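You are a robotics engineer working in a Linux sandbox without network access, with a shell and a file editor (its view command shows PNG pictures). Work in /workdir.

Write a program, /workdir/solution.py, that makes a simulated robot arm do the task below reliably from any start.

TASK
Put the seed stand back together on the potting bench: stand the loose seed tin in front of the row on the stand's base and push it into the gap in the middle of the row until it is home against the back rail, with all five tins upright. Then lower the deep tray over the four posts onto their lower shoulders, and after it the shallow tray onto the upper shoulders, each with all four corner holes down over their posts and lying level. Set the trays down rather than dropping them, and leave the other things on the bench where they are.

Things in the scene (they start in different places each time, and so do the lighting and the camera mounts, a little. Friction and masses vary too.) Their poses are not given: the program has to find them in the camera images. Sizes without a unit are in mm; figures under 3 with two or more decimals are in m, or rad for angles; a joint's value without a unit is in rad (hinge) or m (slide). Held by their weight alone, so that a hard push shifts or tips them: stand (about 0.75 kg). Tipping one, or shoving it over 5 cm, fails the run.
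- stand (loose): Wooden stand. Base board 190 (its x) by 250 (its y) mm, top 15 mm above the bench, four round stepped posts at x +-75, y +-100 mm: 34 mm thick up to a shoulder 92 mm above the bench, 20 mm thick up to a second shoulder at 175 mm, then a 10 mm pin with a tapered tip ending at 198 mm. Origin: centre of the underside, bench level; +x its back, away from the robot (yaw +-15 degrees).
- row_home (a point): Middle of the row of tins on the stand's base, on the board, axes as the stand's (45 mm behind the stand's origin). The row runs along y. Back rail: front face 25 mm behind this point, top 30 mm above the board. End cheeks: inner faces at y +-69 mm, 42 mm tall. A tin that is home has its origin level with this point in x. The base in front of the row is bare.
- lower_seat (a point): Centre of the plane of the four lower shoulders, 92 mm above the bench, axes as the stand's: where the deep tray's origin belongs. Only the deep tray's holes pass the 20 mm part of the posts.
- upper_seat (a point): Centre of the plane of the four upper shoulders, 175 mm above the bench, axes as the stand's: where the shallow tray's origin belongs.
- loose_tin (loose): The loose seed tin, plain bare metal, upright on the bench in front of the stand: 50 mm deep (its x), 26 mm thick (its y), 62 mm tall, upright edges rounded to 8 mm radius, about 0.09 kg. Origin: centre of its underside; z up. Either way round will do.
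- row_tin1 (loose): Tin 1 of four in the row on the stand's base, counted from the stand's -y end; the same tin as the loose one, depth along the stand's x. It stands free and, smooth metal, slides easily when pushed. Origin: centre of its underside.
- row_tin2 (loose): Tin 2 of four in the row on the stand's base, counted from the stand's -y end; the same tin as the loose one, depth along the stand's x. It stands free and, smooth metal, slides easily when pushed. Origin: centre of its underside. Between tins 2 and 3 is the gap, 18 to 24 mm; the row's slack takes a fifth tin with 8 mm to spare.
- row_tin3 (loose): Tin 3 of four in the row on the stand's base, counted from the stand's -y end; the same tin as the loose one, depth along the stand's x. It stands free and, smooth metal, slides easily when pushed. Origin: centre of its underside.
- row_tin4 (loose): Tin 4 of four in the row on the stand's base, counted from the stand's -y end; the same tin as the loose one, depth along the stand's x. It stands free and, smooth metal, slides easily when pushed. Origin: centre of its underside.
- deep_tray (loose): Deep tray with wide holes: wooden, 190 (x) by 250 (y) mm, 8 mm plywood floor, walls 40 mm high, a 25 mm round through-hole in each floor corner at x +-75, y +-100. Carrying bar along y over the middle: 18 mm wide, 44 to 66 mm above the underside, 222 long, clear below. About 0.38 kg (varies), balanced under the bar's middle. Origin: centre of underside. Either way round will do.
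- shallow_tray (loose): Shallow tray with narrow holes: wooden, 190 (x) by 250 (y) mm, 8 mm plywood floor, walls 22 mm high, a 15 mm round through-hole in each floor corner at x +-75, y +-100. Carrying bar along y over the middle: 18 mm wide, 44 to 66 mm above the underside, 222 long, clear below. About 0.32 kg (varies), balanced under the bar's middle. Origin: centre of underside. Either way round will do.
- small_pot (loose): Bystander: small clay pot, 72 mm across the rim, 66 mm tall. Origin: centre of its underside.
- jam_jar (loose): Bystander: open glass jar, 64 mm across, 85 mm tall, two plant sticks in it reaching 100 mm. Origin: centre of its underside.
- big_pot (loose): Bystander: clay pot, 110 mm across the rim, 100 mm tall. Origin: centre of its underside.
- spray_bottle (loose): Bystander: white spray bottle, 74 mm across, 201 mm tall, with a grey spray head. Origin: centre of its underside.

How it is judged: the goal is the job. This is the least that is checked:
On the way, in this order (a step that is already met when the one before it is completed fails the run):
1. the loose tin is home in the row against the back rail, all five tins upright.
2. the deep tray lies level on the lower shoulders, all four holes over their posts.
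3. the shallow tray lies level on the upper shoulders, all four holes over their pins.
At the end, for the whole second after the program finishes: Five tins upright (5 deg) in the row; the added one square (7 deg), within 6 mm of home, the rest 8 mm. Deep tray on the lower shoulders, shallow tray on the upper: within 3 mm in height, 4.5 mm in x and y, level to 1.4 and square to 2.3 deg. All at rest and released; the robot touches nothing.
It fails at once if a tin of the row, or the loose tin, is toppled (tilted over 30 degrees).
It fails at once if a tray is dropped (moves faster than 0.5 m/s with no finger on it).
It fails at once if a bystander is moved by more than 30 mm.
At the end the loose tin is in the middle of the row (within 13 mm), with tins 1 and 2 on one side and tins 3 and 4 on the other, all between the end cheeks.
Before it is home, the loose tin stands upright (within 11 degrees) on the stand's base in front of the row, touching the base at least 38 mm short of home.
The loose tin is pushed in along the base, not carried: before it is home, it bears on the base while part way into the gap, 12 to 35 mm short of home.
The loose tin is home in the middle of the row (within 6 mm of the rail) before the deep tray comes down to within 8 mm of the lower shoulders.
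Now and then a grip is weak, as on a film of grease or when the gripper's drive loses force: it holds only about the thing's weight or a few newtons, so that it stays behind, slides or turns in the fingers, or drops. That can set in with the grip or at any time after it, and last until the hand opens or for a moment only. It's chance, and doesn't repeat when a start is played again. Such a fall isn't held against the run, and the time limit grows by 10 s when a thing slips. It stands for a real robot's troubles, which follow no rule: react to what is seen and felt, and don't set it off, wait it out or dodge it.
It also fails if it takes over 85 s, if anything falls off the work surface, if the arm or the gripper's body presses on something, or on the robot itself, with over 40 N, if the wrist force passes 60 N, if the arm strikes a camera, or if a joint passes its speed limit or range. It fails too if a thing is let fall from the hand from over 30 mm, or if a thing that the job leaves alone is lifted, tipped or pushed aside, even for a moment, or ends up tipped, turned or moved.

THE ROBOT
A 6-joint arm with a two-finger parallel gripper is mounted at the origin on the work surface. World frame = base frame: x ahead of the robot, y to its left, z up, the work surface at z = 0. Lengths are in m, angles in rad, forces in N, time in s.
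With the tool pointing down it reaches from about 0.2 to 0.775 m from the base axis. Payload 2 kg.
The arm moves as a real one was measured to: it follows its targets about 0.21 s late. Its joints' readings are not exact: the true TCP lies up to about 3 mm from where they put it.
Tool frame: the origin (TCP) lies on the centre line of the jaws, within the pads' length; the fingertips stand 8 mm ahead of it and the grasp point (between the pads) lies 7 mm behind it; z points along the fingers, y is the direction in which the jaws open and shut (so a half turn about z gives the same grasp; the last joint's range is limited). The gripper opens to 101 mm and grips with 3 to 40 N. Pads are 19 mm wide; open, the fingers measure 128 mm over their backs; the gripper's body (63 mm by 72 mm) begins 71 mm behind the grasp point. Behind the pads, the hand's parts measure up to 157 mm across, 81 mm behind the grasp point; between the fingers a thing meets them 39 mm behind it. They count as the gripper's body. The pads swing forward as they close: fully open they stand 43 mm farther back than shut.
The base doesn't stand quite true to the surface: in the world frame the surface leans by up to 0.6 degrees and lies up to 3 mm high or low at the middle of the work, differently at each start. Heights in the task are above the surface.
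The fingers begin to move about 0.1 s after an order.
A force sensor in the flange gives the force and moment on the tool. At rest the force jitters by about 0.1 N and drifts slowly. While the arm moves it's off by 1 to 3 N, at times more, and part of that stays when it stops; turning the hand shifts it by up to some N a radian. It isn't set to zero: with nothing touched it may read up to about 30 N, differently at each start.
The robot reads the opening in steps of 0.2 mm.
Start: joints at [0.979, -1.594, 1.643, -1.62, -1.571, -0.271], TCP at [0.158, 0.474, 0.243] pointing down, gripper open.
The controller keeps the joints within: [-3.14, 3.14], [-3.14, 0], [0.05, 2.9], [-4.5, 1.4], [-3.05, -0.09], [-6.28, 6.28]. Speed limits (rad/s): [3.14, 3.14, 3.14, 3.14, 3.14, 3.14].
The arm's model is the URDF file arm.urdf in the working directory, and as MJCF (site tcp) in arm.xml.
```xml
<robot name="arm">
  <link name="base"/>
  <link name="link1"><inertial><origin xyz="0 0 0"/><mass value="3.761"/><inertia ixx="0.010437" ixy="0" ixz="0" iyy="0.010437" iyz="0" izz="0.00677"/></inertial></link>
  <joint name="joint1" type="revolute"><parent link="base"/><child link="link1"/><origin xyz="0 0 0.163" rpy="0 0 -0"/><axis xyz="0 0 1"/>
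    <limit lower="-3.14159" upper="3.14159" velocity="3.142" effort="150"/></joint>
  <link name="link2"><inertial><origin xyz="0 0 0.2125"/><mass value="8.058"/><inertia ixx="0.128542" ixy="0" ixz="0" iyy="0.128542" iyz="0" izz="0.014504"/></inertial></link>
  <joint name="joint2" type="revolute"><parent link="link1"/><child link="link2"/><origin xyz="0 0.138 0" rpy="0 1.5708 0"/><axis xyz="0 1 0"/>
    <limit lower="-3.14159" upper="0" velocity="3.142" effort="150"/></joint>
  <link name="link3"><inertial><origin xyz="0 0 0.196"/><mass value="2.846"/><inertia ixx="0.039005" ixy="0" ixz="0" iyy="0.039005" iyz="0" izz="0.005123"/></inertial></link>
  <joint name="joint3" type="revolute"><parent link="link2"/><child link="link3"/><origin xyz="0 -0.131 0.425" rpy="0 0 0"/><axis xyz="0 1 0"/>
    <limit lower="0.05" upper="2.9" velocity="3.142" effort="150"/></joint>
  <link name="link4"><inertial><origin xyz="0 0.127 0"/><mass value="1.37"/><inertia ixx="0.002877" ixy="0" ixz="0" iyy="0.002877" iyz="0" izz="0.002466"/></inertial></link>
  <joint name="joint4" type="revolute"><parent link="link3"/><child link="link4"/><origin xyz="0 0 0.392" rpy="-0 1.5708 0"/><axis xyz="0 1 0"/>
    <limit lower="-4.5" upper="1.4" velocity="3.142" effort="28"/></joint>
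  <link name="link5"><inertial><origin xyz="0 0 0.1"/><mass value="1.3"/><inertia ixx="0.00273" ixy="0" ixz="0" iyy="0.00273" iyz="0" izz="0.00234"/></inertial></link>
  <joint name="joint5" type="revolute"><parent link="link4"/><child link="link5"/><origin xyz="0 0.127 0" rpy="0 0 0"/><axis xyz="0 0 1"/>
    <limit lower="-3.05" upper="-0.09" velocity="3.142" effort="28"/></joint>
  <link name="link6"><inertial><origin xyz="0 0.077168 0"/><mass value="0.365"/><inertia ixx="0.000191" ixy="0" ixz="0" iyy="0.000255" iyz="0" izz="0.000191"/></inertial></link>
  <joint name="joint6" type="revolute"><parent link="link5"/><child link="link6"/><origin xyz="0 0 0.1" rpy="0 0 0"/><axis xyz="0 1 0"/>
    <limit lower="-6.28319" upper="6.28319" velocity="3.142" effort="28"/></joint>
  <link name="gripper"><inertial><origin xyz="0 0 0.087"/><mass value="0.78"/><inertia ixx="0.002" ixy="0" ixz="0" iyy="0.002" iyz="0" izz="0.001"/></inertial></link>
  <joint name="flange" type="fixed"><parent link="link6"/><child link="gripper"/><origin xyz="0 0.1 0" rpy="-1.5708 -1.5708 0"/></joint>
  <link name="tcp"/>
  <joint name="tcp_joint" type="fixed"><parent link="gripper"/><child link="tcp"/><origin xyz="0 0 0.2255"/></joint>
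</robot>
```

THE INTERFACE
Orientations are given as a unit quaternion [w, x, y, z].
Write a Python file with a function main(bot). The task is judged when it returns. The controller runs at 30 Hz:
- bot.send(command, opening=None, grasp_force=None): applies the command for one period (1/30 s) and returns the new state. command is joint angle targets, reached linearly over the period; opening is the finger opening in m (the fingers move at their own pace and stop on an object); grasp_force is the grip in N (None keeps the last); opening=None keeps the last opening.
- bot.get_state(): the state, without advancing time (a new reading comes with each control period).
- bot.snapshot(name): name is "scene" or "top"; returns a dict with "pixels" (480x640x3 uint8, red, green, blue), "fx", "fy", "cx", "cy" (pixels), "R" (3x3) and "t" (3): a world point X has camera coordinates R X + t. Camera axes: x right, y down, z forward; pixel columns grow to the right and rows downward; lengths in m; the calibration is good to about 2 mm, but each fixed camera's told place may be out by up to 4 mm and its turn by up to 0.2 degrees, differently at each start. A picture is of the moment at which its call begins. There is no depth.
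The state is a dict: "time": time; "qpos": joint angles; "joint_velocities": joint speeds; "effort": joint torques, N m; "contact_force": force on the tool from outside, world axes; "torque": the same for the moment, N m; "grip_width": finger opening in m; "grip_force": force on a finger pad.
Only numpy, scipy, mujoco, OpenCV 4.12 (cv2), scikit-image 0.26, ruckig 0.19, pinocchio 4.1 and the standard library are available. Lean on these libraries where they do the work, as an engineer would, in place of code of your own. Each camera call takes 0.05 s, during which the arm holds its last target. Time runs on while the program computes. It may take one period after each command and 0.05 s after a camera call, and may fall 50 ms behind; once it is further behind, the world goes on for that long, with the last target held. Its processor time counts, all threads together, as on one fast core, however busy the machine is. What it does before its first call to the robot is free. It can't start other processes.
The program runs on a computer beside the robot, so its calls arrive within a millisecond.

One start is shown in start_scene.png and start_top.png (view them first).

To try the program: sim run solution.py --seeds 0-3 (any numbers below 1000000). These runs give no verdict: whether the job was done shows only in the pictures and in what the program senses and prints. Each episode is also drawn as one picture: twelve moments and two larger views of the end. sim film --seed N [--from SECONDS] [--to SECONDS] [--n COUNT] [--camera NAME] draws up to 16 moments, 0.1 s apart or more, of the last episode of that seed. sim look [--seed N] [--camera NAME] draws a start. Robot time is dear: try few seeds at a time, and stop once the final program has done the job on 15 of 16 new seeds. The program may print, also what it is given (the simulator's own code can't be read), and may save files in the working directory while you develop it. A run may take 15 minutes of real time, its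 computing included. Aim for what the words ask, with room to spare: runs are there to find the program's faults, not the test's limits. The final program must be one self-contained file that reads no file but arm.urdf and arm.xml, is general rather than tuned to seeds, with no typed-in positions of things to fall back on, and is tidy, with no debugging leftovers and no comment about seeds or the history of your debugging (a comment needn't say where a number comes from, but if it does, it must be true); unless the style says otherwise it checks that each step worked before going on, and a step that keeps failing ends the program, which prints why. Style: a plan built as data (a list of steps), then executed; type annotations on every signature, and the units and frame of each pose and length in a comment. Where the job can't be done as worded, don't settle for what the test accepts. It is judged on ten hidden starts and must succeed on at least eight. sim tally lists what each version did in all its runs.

View /workdir/start_scene.png

View /workdir/start_top.png

```bash
cd /workdir; ls -la; cat arm.xml; sim --help; nproc; python -V
```

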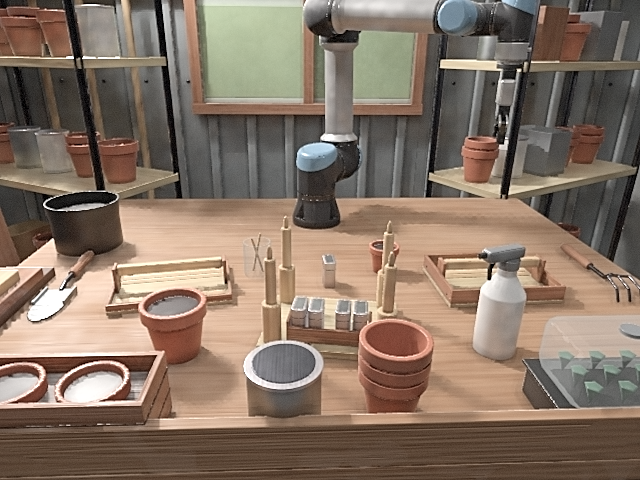

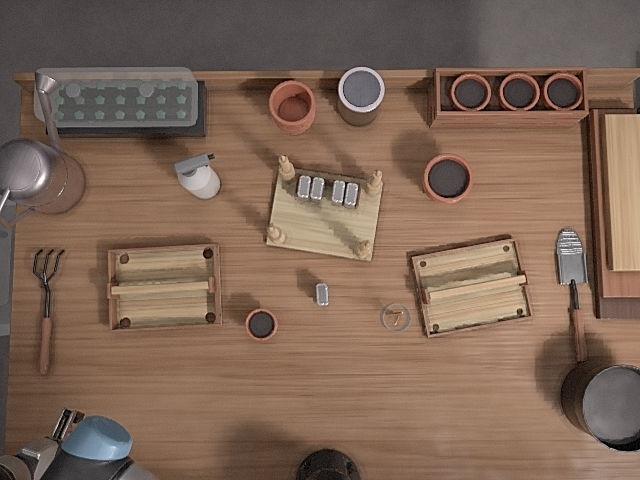

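```text
total 932
drwxr-xr-x  3 agent agent   4096 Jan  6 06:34 .
drwxr-xr-x 23 root  root    4096 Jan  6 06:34 ..
-rw-r--r--  1 agent agent   2854 Jan  1  1970 arm.urdf
-rw-r--r--  1 agent agent   1909 Jan  1  1970 arm.xml
drwxr-xr-x  2 agent agent   4096 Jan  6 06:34 pics
-rw-r--r--  1 agent agent 481051 Jan  1  1970 start_scene.png
-rw-r--r--  1 agent agent 446948 Jan  1  1970 start_top.png
<mujoco model="arm">
  <compiler angle="radian" eulerseq="XYZ"/>
  <worldbody>
    <body name="link1" pos="0 0 0.163" euler="0 0 -0">
      <joint name="joint1" axis="0 0 1" range="-3.14159 3.14159" armature="2.91"/>
      <inertial pos="0 0 0" mass="3.761" fullinertia="0.010437 0.010437 0.00677 0 0 0"/>
      <body name="link2" pos="0 0.138 0" euler="0 1.5708 0">
        <joint name="joint2" axis="0 1 0" range="-3.14159 0" armature="2.91"/>
        <inertial pos="0 0 0.2125" mass="8.058" fullinertia="0.128542 0.128542 0.014504 0 0 0"/>
        <body name="link3" pos="0 -0.131 0.425" euler="0 0 0">
          <joint name="joint3" axis="0 1 0" range="0.05 2.9" armature="2.58"/>
          <inertial pos="0 0 0.196" mass="2.846" fullinertia="0.039005 0.039005 0.005123 0 0 0"/>
          <body name="link4" pos="0 0 0.392" euler="-0 1.5708 0">
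            <joint name="joint4" axis="0 1 0" range="-4.5 1.4" armature="0.302"/>
            <inertial pos="0 0.127 0" mass="1.37" fullinertia="0.002877 0.002877 0.002466 0 0 0"/>
            <body name="link5" pos="0 0.127 0" euler="0 0 0">
              <joint name="joint5" axis="0 0 1" range="-3.05 -0.09" armature="0.297"/>
              <inertial pos="0 0 0.1" mass="1.3" fullinertia="0.00273 0.00273 0.00234 0 0 0"/>
              <body name="link6" pos="0 0 0.1" euler="0 0 0">
                <joint name="joint6" axis="0 1 0" range="-6.28319 6.28319" armature="0.292"/>
                <inertial pos="0 0.077168 0" mass="0.365" fullinertia="0.000191 0.000255 0.000191 0 0 0"/>
                <body name="gripper" pos="0 0.1 0" euler="-1.5708 -1.5708 0">
                  <inertial pos="0 0 0.087" mass="0.78" diaginertia="0.002 0.002 0.001"/>
                  <site name="tcp" pos="0 0 0.2255"/>
                </body>
              </body>
            </body>
          </body>
        </body>
      </body>
    </body>
  </worldbody>
</mujoco>usage: sim [-h] {run,look,film,tally} ...

positional arguments:
  {run,look,film,tally}

options:
  -h, --help            show this help message and exit
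4
Python 3.13.15
```

```bash
cd /workdir; sim run --help; sim look --help; sim film --help; sim tally --help; for s in 1 2 3; do sim look --seed $s; done; ls -la pics
```

```text
usage: sim run [-h] [--seeds SEEDS] [--film] program

positional arguments:
  program

options:
  -h, --help     show this help message and exit
  --seeds SEEDS
  --film
usage: sim look [-h] [--seed SEED] [--camera CAMERA]

options:
  -h, --help       show this help message and exit
  --seed SEED
  --camera CAMERA
usage: sim film [-h] [--seed SEED] [--from START] [--to STOP] [--n N]
                [--camera CAMERA]

options:
  -h, --help       show this help message and exit
  --seed SEED
  --from START
  --to STOP
  --n N
  --camera CAMERA
usage: sim tally [-h] [program]

positional arguments:
  program

options:
  -h, --help  show this help message and exit
picture: /workdir/pics/look_1.png
picture: /workdir/pics/look_2.png
picture: /workdir/pics/look_3.png
total 1428
drwxr-xr-x 2 agent agent   4096 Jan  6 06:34 .
drwxr-xr-x 3 agent agent   4096 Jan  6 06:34 ..
-rw-r--r-- 1 agent agent 486892 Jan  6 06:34 look_1.png
-rw-r--r-- 1 agent agent 482174 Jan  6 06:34 look_2.png
-rw-r--r-- 1 agent agent 479978 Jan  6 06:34 look_3.png
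```

View /workdir/pics/look_1.png

```bash
cd /workdir; sim look --seed 1 --camera top; ls pics
```

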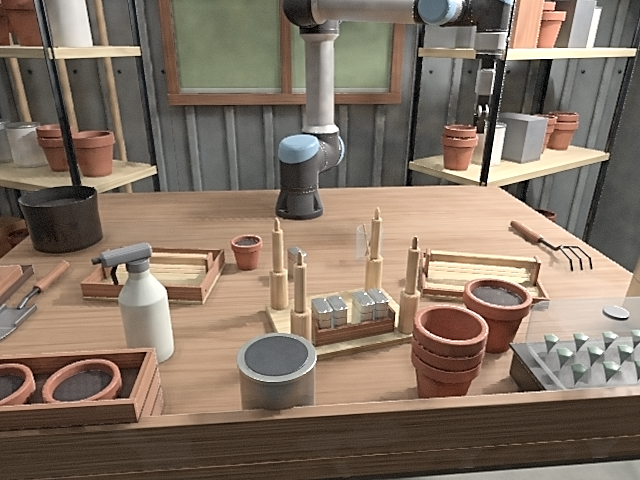

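```text
picture: /workdir/pics/look_4.png
look_1.png
look_2.png
look_3.png
look_4.png
```

```bash
cd /workdir; mkdir -p data dev; cat > dev/capture.py <<'E'
import numpy as np, pickle, glob
def main(bot):
    d={'state':bot.get_state()}
    for n in ('top','scene'):
        d[n]=[bot.snapshot(n) for _ in range(3)]
    k=len(glob.glob('/workdir/data/cap_*.pkl'))
    import time
    pickle.dump(d,open('data/cap_%d.pkl'%time.time_ns(),'wb'))
    for n in ('top','scene'):
        s=d[n][0]; print(n,s['fx'],s['fy'],s['cx'],s['cy'],np.round(-s['R'].T@s['t'],3),np.round(s['R'][2],3))
    print(d['state'])
E
time sim run dev/capture.py --seeds 0-7; ls data
```

```text
seed 0: ran (1.6 s)
  peaks (forces smoothed over 0.04 s; joint_speed as a share of its limit): {'wrist_N': 0.02, 'joint_speed': 0.0}
  printed:
    top 556.1036791164719 556.1036791164719 321.34047468984863 242.72965043307988 [ 0.441 -0.02   1.305] [ 0.092  0.003 -0.996]
    scene 472.2191842899508 472.2191842899508 317.83547468804824 247.2451192985271 [ 1.394 -0.058  0.532] [-0.899  0.059 -0.434]
    {'time': 0.0, 'qpos': array([ 0.978696, -1.5939  ,  1.6434  , -1.6203  , -1.5708  , -0.271308]), 'joint_velocities': array([ 0.0007134 , -0.00034369, -0.00087677, -0.00052651, -0.00040956,
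           -0.00042594]), 'effort': array([ 3.70676329e-03, -2.16999577e+01, -2.24934918e+01, -2.39199492e+00,
           -5.04947403e-03,  2.94557234e-03]), 'contact_force': array([  5.3292439 ,   9.98648765, -16.71101547]), 'torque': array([ 0.25168074, -0.31860055, -0.10861828]), 'grip_force': 0.0, 'grip_width': 0.10074799999999999}
seed 1: ran (1.6 s)
  peaks (forces smoothed over 0.04 s; joint_speed as a share of its limit): {'wrist_N': 0.02, 'joint_speed': 0.0}
  printed:
    top 556.1036791164719 556.1036791164719 321.34047468984863 242.72965043307988 [ 0.436 -0.003  1.326] [ 0.093 -0.001 -0.996]
    scene 472.2191842899508 472.2191842899508 317.83547468804824 247.2451192985271 [ 1.4   -0.077  0.486] [-0.913  0.09  -0.397]
    {'time': 0.0, 'qpos': array([ 0.978696, -1.5939  ,  1.6434  , -1.6203  , -1.5708  , -0.271296]), 'joint_velocities': array([-0.00037714,  0.00024891, -0.00091758, -0.00027811,  0.00135067,
            0.00110179]), 'effort': array([-2.21803622e-01, -2.13070062e+01, -2.25163359e+01, -2.40764424e+00,
           -2.74411713e-03,  6.91942479e-03]), 'contact_force': array([ 1.41633881, -9.70316212, -4.31409216]), 'torque': array([-0.09508433,  0.04306465, -0.10589776]), 'grip_force': 0.0, 'grip_width': 0.10074799999999999}
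seed 2: ran (1.6 s)
  peaks (forces smoothed over 0.04 s; joint_speed as a share of its limit): {'wrist_N': 0.03, 'joint_speed': 0.0}
  printed:
    top 556.1036791164719 556.1036791164719 321.34047468984863 242.72965043307988 [0.433 0.005 1.327] [ 0.098 -0.017 -0.995]
    scene 472.2191842899508 472.2191842899508 317.83547468804824 247.2451192985271 [ 1.413 -0.054  0.518] [-0.903  0.038 -0.427]
    {'time': 0.0, 'qpos': array([ 0.978708, -1.5939  ,  1.6434  , -1.6203  , -1.5708  , -0.271296]), 'joint_velocities': array([-0.00045258, -0.00044724,  0.00056665,  0.00067656,  0.00023959,
           -0.00100751]), 'effort': array([ 5.79524465e-02, -2.18080283e+01, -2.24878150e+01, -2.38861825e+00,
           -2.89894425e-03, -5.13579166e-03]), 'contact_force': array([ -0.40074537,  -3.54725404, -14.38957702]), 'torque': array([ 0.1167989 ,  0.20103447, -0.05073414]), 'grip_force': 0.0, 'grip_width': 0.10074799999999999}
seed 3: ran (1.6 s)
  peaks (forces smoothed over 0.04 s; joint_speed as a share of its limit): {'wrist_N': 0.02, 'joint_speed': 0.0}
  printed:
    top 556.1036791164719 556.1036791164719 321.34047468984863 242.72965043307988 [ 0.435 -0.006  1.326] [ 0.077  0.014 -0.997]
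    scene 472.2191842899508 472.2191842899508 317.83547468804824 247.2451192985271 [ 1.407 -0.068  0.525] [-0.898  0.055 -0.437]
    {'time': 0.0, 'qpos': array([ 0.978696, -1.5939  ,  1.6434  , -1.6203  , -1.5708  , -0.271296]), 'joint_velocities': array([-6.51719055e-04,  3.64267952e-04, -3.50109947e-05,  1.39325374e-03,
           -4.19706736e-04, -5.48847875e-04]), 'effort': array([ 2.65567007e-01, -2.18681301e+01, -2.24850825e+01, -2.37807031e+00,
            1.61429780e-02, -1.04083462e-03]), 'contact_force': array([4.76923959, 0.11107472, 0.69979648]), 'torque': array([-0.0048784 , -0.06220496, -0.0248763 ]), 'grip_force': 0.0, 'grip_width': 0.10074799999999999}
seed 4: ran (1.6 s)
  peaks (forces smoothed over 0.04 s; joint_speed as a share of its limit): {'wrist_N': 0.02, 'joint_speed': 0.0}
  printed:
    top 556.1036791164719 556.1036791164719 321.34047468984863 242.72965043307988 [ 0.434 -0.014  1.333] [ 0.098  0.013 -0.995]
    scene 472.2191842899508 472.2191842899508 317.83547468804824 247.2451192985271 [ 1.413 -0.04   0.514] [-0.915  0.056 -0.401]
    {'time': 0.0, 'qpos': array([ 0.978696, -1.5939  ,  1.6434  , -1.6203  , -1.5708  , -0.271296]), 'joint_velocities': array([-9.66160997e-05,  3.83218616e-04, -6.35490695e-04, -2.25540494e-04,
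           -7.30251585e-04,  1.89704217e-04]), 'effort': array([-1.59984387e-01, -2.13337438e+01, -2.25211070e+01, -2.40543320e+00,
           -1.19198903e-02, -4.02508697e-03]), 'contact_force': array([-12.01727809,  -1.12358837,  -3.56693877]), 'torque': array([ 0.00730763,  0.3739369 , -0.11933427]), 'grip_force': 0.0, 'grip_width': 0.10074799999999999}
seed 5: ran (1.6 s)
  peaks (forces smoothed over 0.04 s; joint_speed as a share of its limit): {'wrist_N': 0.03, 'joint_speed': 0.0}
  printed:
    top 556.1036791164719 556.1036791164719 321.34047468984863 242.72965043307988 [ 0.435 -0.002  1.316] [ 0.087 -0.009 -0.996]
    scene 472.2191842899508 472.2191842899508 317.83547468804824 247.2451192985271 [ 1.399 -0.073  0.515] [-0.907  0.068 -0.416]
    {'time': 0.0, 'qpos': array([ 0.978696, -1.5939  ,  1.6434  , -1.6203  , -1.5708  , -0.271308]), 'joint_velocities': array([ 3.44731576e-04,  1.31687442e-03, -6.82398577e-04, -1.05520864e-03,
            2.87937258e-05,  1.77966522e-04]), 'effort': array([ 7.14914398e-03, -2.18395819e+01, -2.24953337e+01, -2.38152819e+00,
           -1.57882939e-02,  3.42846481e-03]), 'contact_force': array([  2.1786079 , -11.70731009,  -2.32769167]), 'torque': array([-0.70597711, -0.2303502 ,  0.48232585]), 'grip_force': 0.0, 'grip_width': 0.10074799999999999}
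seed 6: ran (1.6 s)
  peaks (forces smoothed over 0.04 s; joint_speed as a share of its limit): {'wrist_N': 0.03, 'joint_speed': 0.0}
  printed:
    top 556.1036791164719 556.1036791164719 321.34047468984863 242.72965043307988 [ 0.472 -0.02   1.32 ] [ 0.068  0.001 -0.998]
    scene 472.2191842899508 472.2191842899508 317.83547468804824 247.2451192985271 [ 1.399 -0.063  0.519] [-0.905  0.074 -0.42 ]
    {'time': 0.0, 'qpos': array([ 0.978696, -1.5939  ,  1.6434  , -1.6203  , -1.5708  , -0.271296]), 'joint_velocities': array([-0.00054516,  0.00099707,  0.00073915, -0.00106508, -0.00015533,
            0.00032772]), 'effort': array([-1.92208040e-01, -2.14269879e+01, -2.25132912e+01, -2.39460206e+00,
           -3.63014566e-03,  3.28452066e-03]), 'contact_force': array([-5.10709698, 13.37087047,  1.46722968]), 'torque': array([0.35269382, 0.11032466, 0.1199904 ]), 'grip_force': 0.0, 'grip_width': 0.10074799999999999}
seed 7: ran (1.6 s)
  peaks (forces smoothed over 0.04 s; joint_speed as a share of its limit): {'wrist_N': 0.03, 'joint_speed': 0.0}
  printed:
    top 556.1036791164719 556.1036791164719 321.34047468984863 242.72965043307988 [ 0.417 -0.022  1.309] [ 0.107  0.024 -0.994]
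    scene 472.2191842899508 472.2191842899508 317.83547468804824 247.2451192985271 [ 1.386 -0.078  0.497] [-0.909  0.065 -0.412]
    {'time': 0.0, 'qpos': array([ 0.978696, -1.5939  ,  1.6434  , -1.6203  , -1.5708  , -0.271308]), 'joint_velocities': array([-5.69389607e-04, -3.82930038e-05, -2.39182364e-04,  1.11793260e-04,
            5.11946155e-04, -6.62555758e-04]), 'effort': array([ 1.36873467e-01, -2.19151702e+01, -2.24857215e+01, -2.36698321e+00,
           -5.33817766e-03, -1.00988487e-02]), 'contact_force': array([ 2.82612408, -9.37530906,  1.00765287]), 'torque': array([-0.18973566, -0.06431839,  0.00183211]), 'grip_force': 0.0, 'grip_width': 0.10074799999999999}
8 run
cap_1799217315167176475.pkl
cap_1799217315315059171.pkl
cap_1799217315469315961.pkl
cap_1799217316235698729.pkl
cap_1799217319272305671.pkl
cap_1799217319642833736.pkl
cap_1799217320251138711.pkl
cap_1799217320708745269.pkl

real	0m9.266s
user	0m0.024s
sys	0m0.007s
```

```bash
cd /workdir; cat > dev/m.py <<'E'
import pickle,glob,numpy as np,cv2
D=[pickle.load(open(f,'rb')) for f in sorted(glob.glob('data/cap_*.pkl'))]
for d in D:
    s=d['top'][0]; print(np.round(-s['R'].T@s['t'],3), np.std(d['top'][0]['pixels'].astype(float)-d['top'][1]['pixels']), s.keys())
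ims=[cv2.resize(d['top'][0]['pixels'][90:400,60:580,::-1],None,fx=1.5,fy=1.5,interpolation=cv2.INTER_CUBIC) for d in D]
cv2.imwrite('pics/m_top.png',np.vstack([np.hstack(ims[i:i+2]) for i in range(0,8,2)]))
ims=[cv2.resize(d['scene'][0]['pixels'][170:420,60:580,::-1],None,fx=1.5,fy=1.5,interpolation=cv2.INTER_CUBIC) for d in D]
cv2.imwrite('pics/m_scene.png',np.vstack([np.hstack(ims[i:i+2]) for i in range(0,8,2)]))
E
python dev/m.py
```

View /workdir/pics/m_top.png

View /workdir/pics/m_scene.png

```text
[ 0.436 -0.003  1.326] 3.1398465614716513 dict_keys(['pixels', 'fx', 'fy', 'cx', 'cy', 'R', 't'])
[0.433 0.005 1.327] 3.4019294222348146 dict_keys(['pixels', 'fx', 'fy', 'cx', 'cy', 'R', 't'])
[ 0.435 -0.006  1.326] 3.1253209105938997 dict_keys(['pixels', 'fx', 'fy', 'cx', 'cy', 'R', 't'])
[ 0.441 -0.02   1.305] 3.020265150600755 dict_keys(['pixels', 'fx', 'fy', 'cx', 'cy', 'R', 't'])
[ 0.435 -0.002  1.316] 3.3881948734556047 dict_keys(['pixels', 'fx', 'fy', 'cx', 'cy', 'R', 't'])
[ 0.434 -0.014  1.333] 3.129142391574413 dict_keys(['pixels', 'fx', 'fy', 'cx', 'cy', 'R', 't'])
[ 0.472 -0.02   1.32 ] 3.3707689477915093 dict_keys(['pixels', 'fx', 'fy', 'cx', 'cy', 'R', 't'])
[ 0.417 -0.022  1.309] 3.111578539558974 dict_keys(['pixels', 'fx', 'fy', 'cx', 'cy', 'R', 't'])
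```

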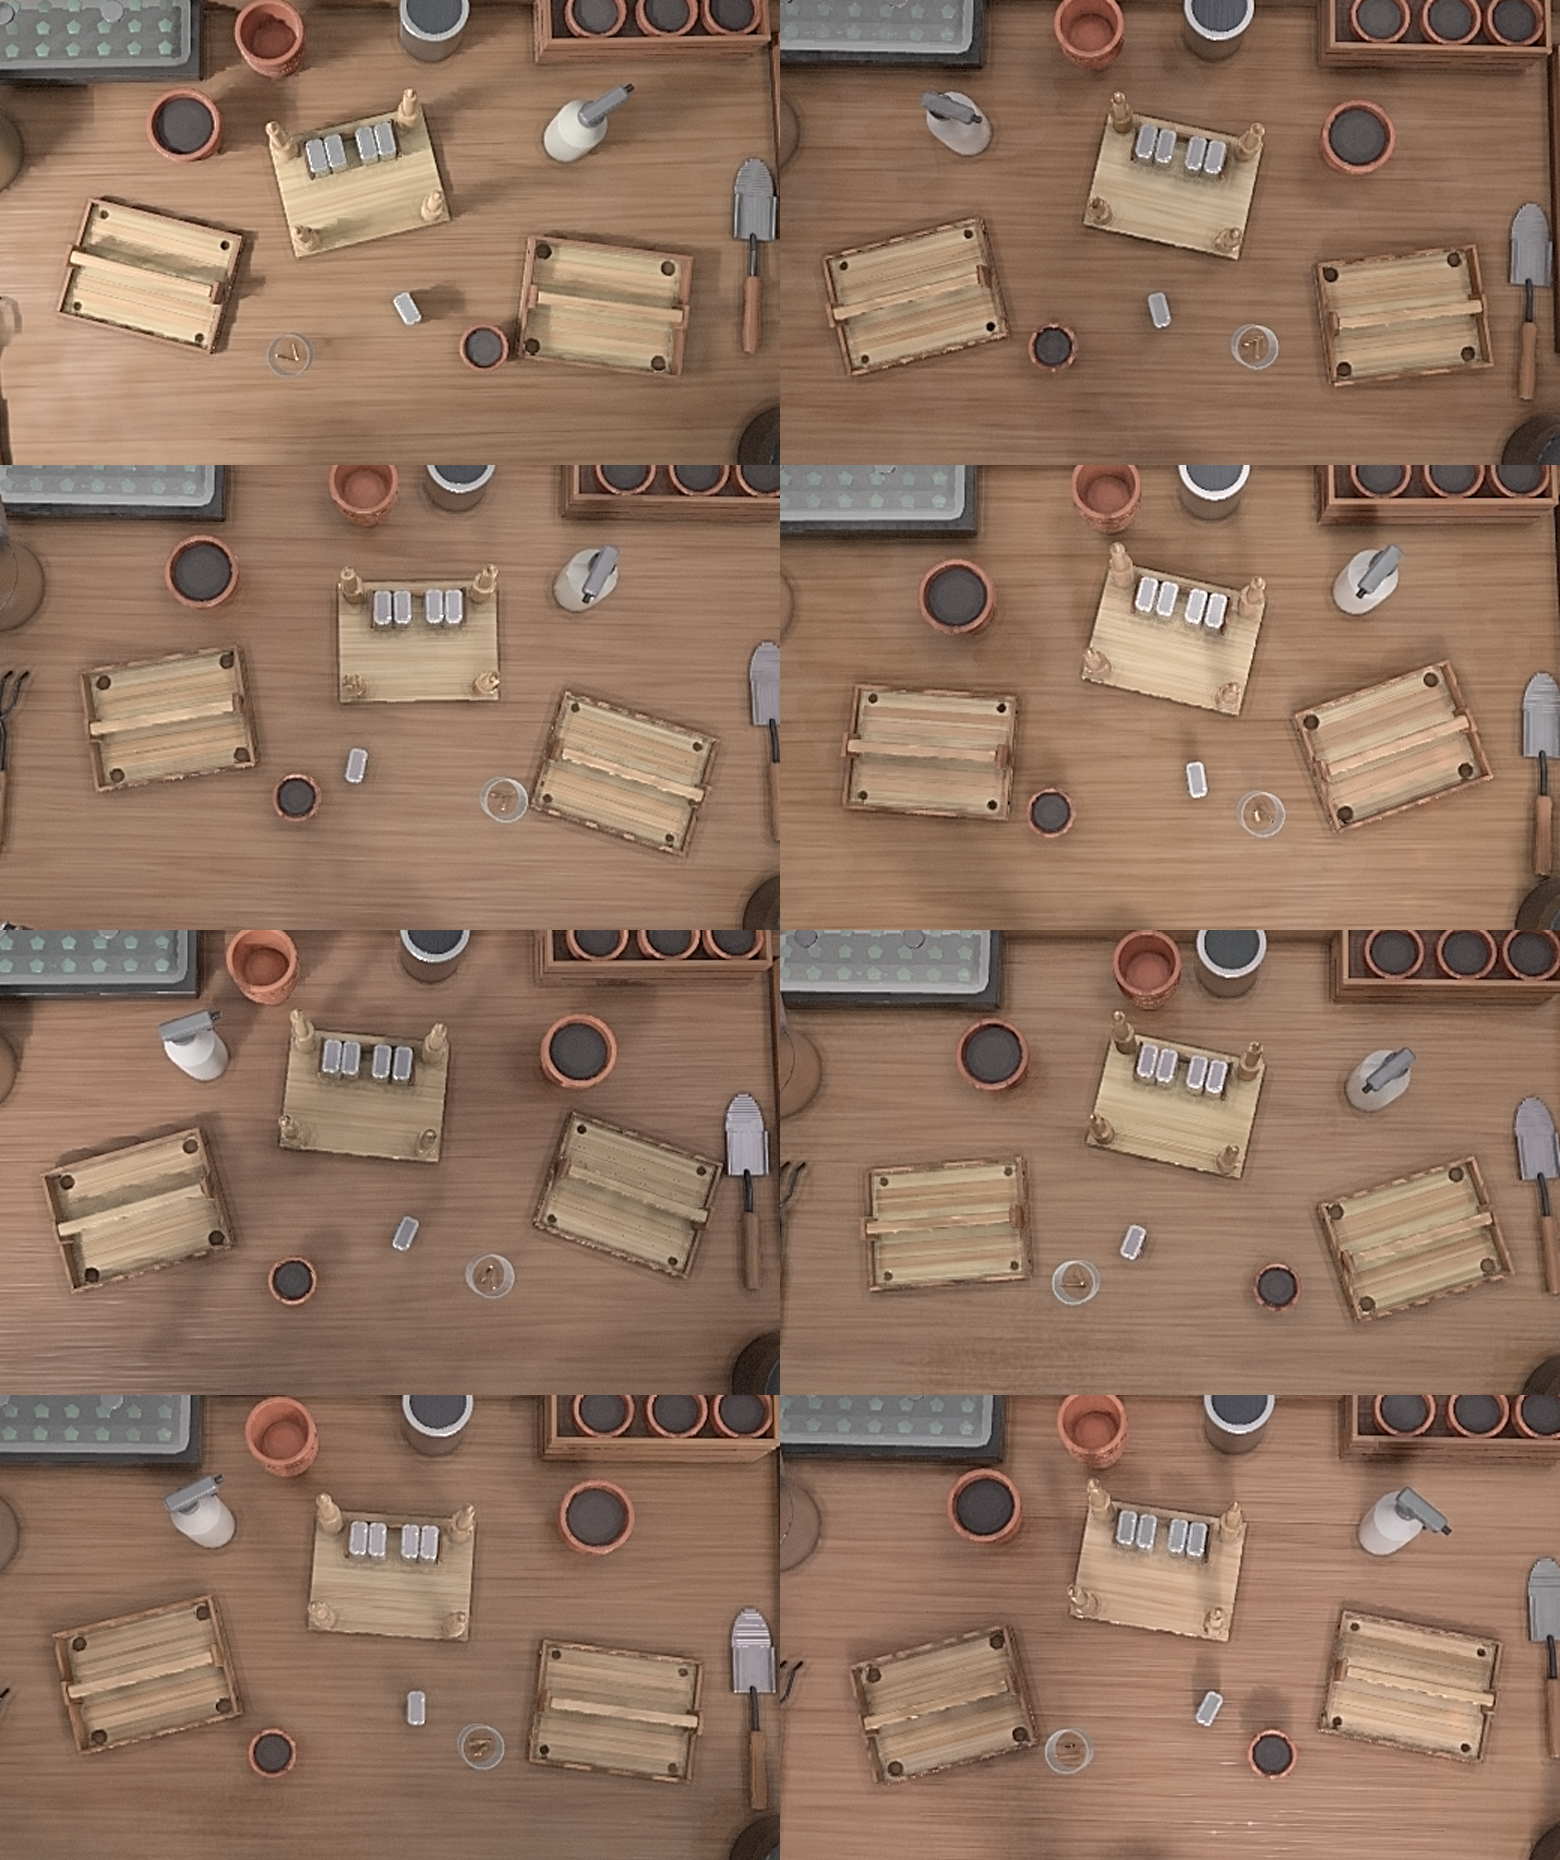

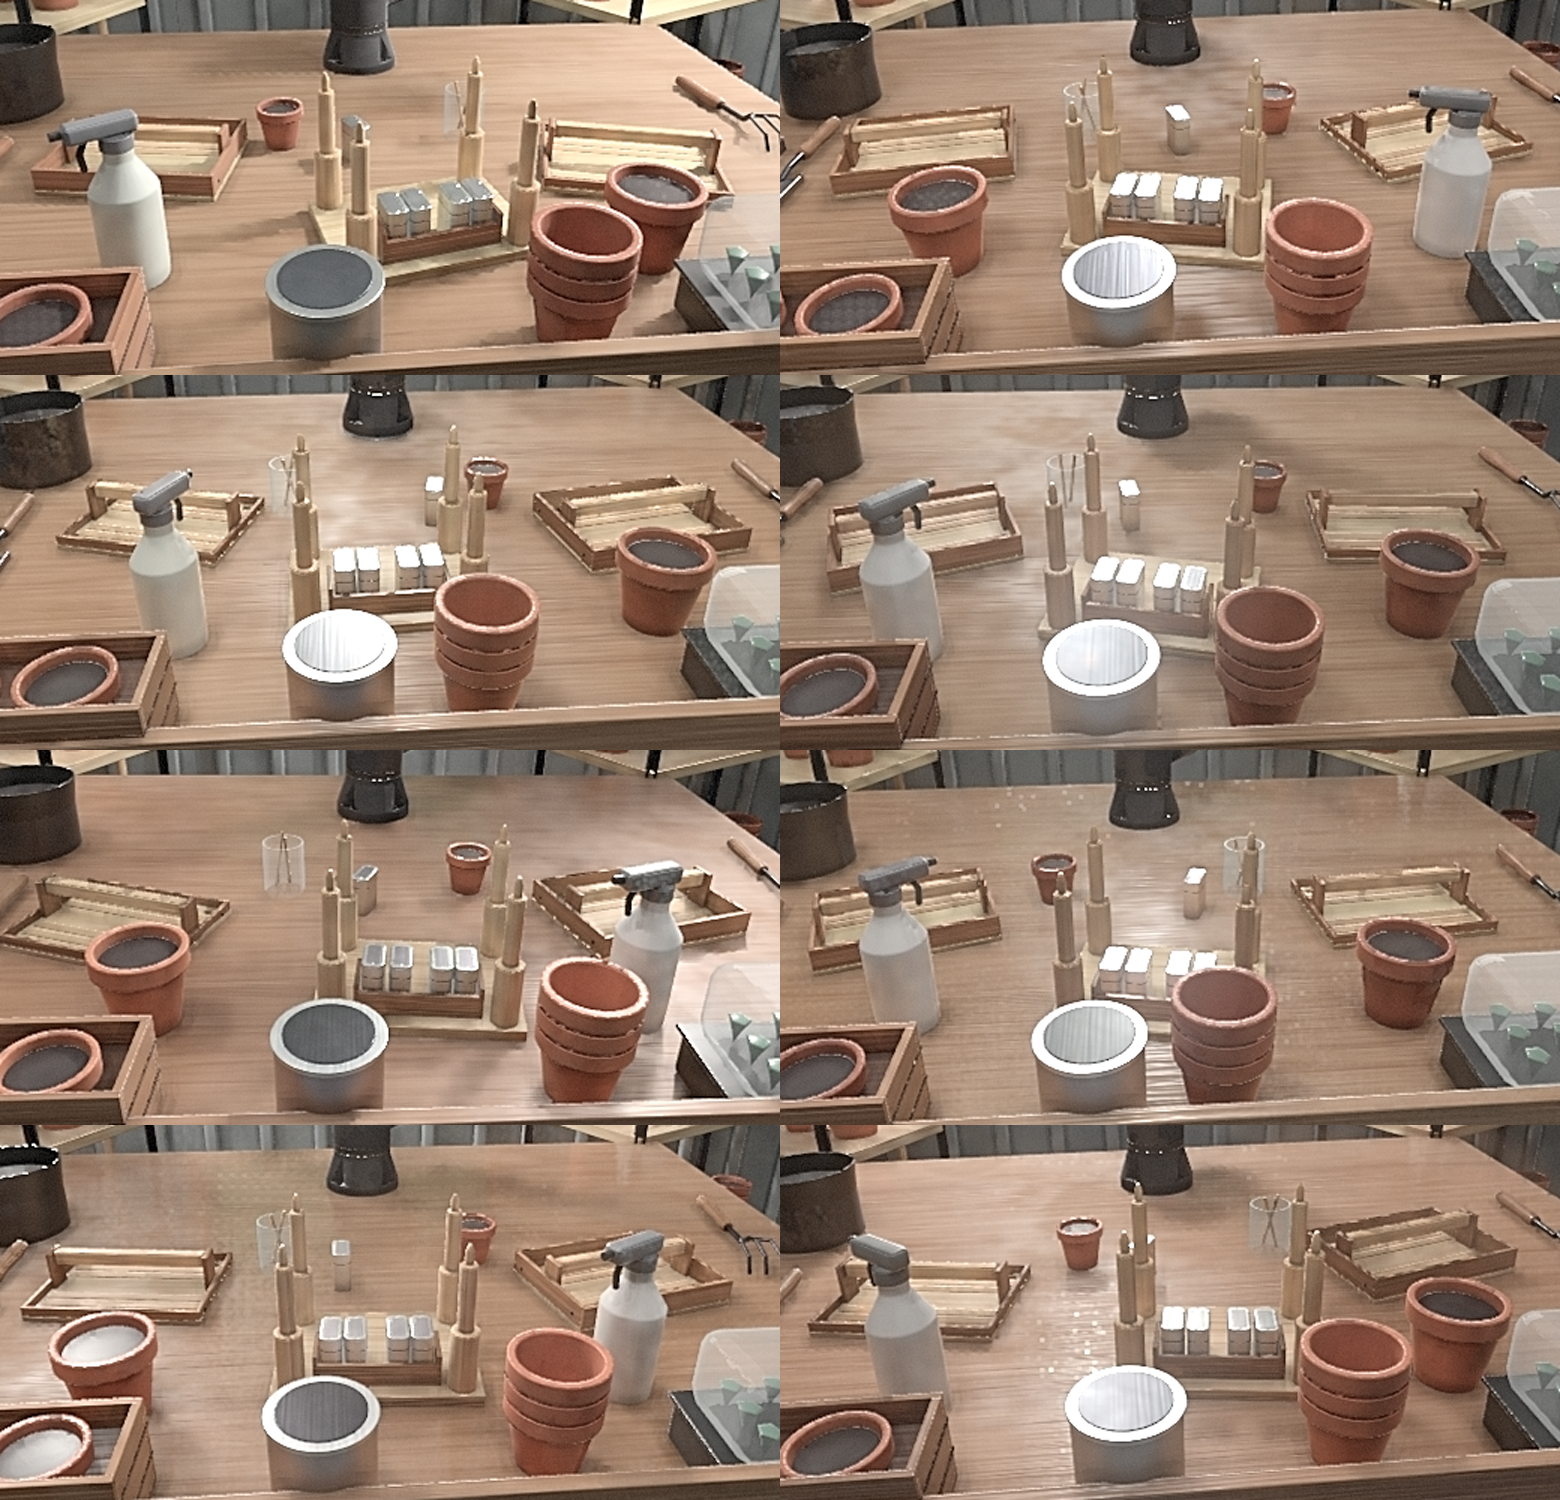

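```bash
cd /workdir; cat > dev/z.py <<'E'
import pickle,glob,numpy as np,cv2
D=[pickle.load(open(f,'rb')) for f in sorted(glob.glob('data/cap_*.pkl'))]
def crop(s,P,w,h,k):
    c=s['R']@P+s['t'];u=int(s['fx']*c[0]/c[2]+s['cx']);v=int(s['fy']*c[1]/c[2]+s['cy'])
    return cv2.resize(s['pixels'][v-h:v+h,u-w:u+w,::-1],None,fx=k,fy=k,interpolation=cv2.INTER_CUBIC)
rows=[]
for i in (0,4):
    d=D[i]
    rows.append(np.hstack([crop(d['top'][0],np.array([.6,0,0.05]),80,70,5),crop(d['top'][0],np.array([.43,.38,0.0]),80,70,5)]))
rows.append(np.hstack([crop(D[i]['scene'][0],np.array([.6,0,0.1]),100,87,4)[:696] for i in (0,4)]))
cv2.imwrite('pics/z.png',np.vstack(rows))
E
python dev/z.py
```

View /workdir/pics/z.png

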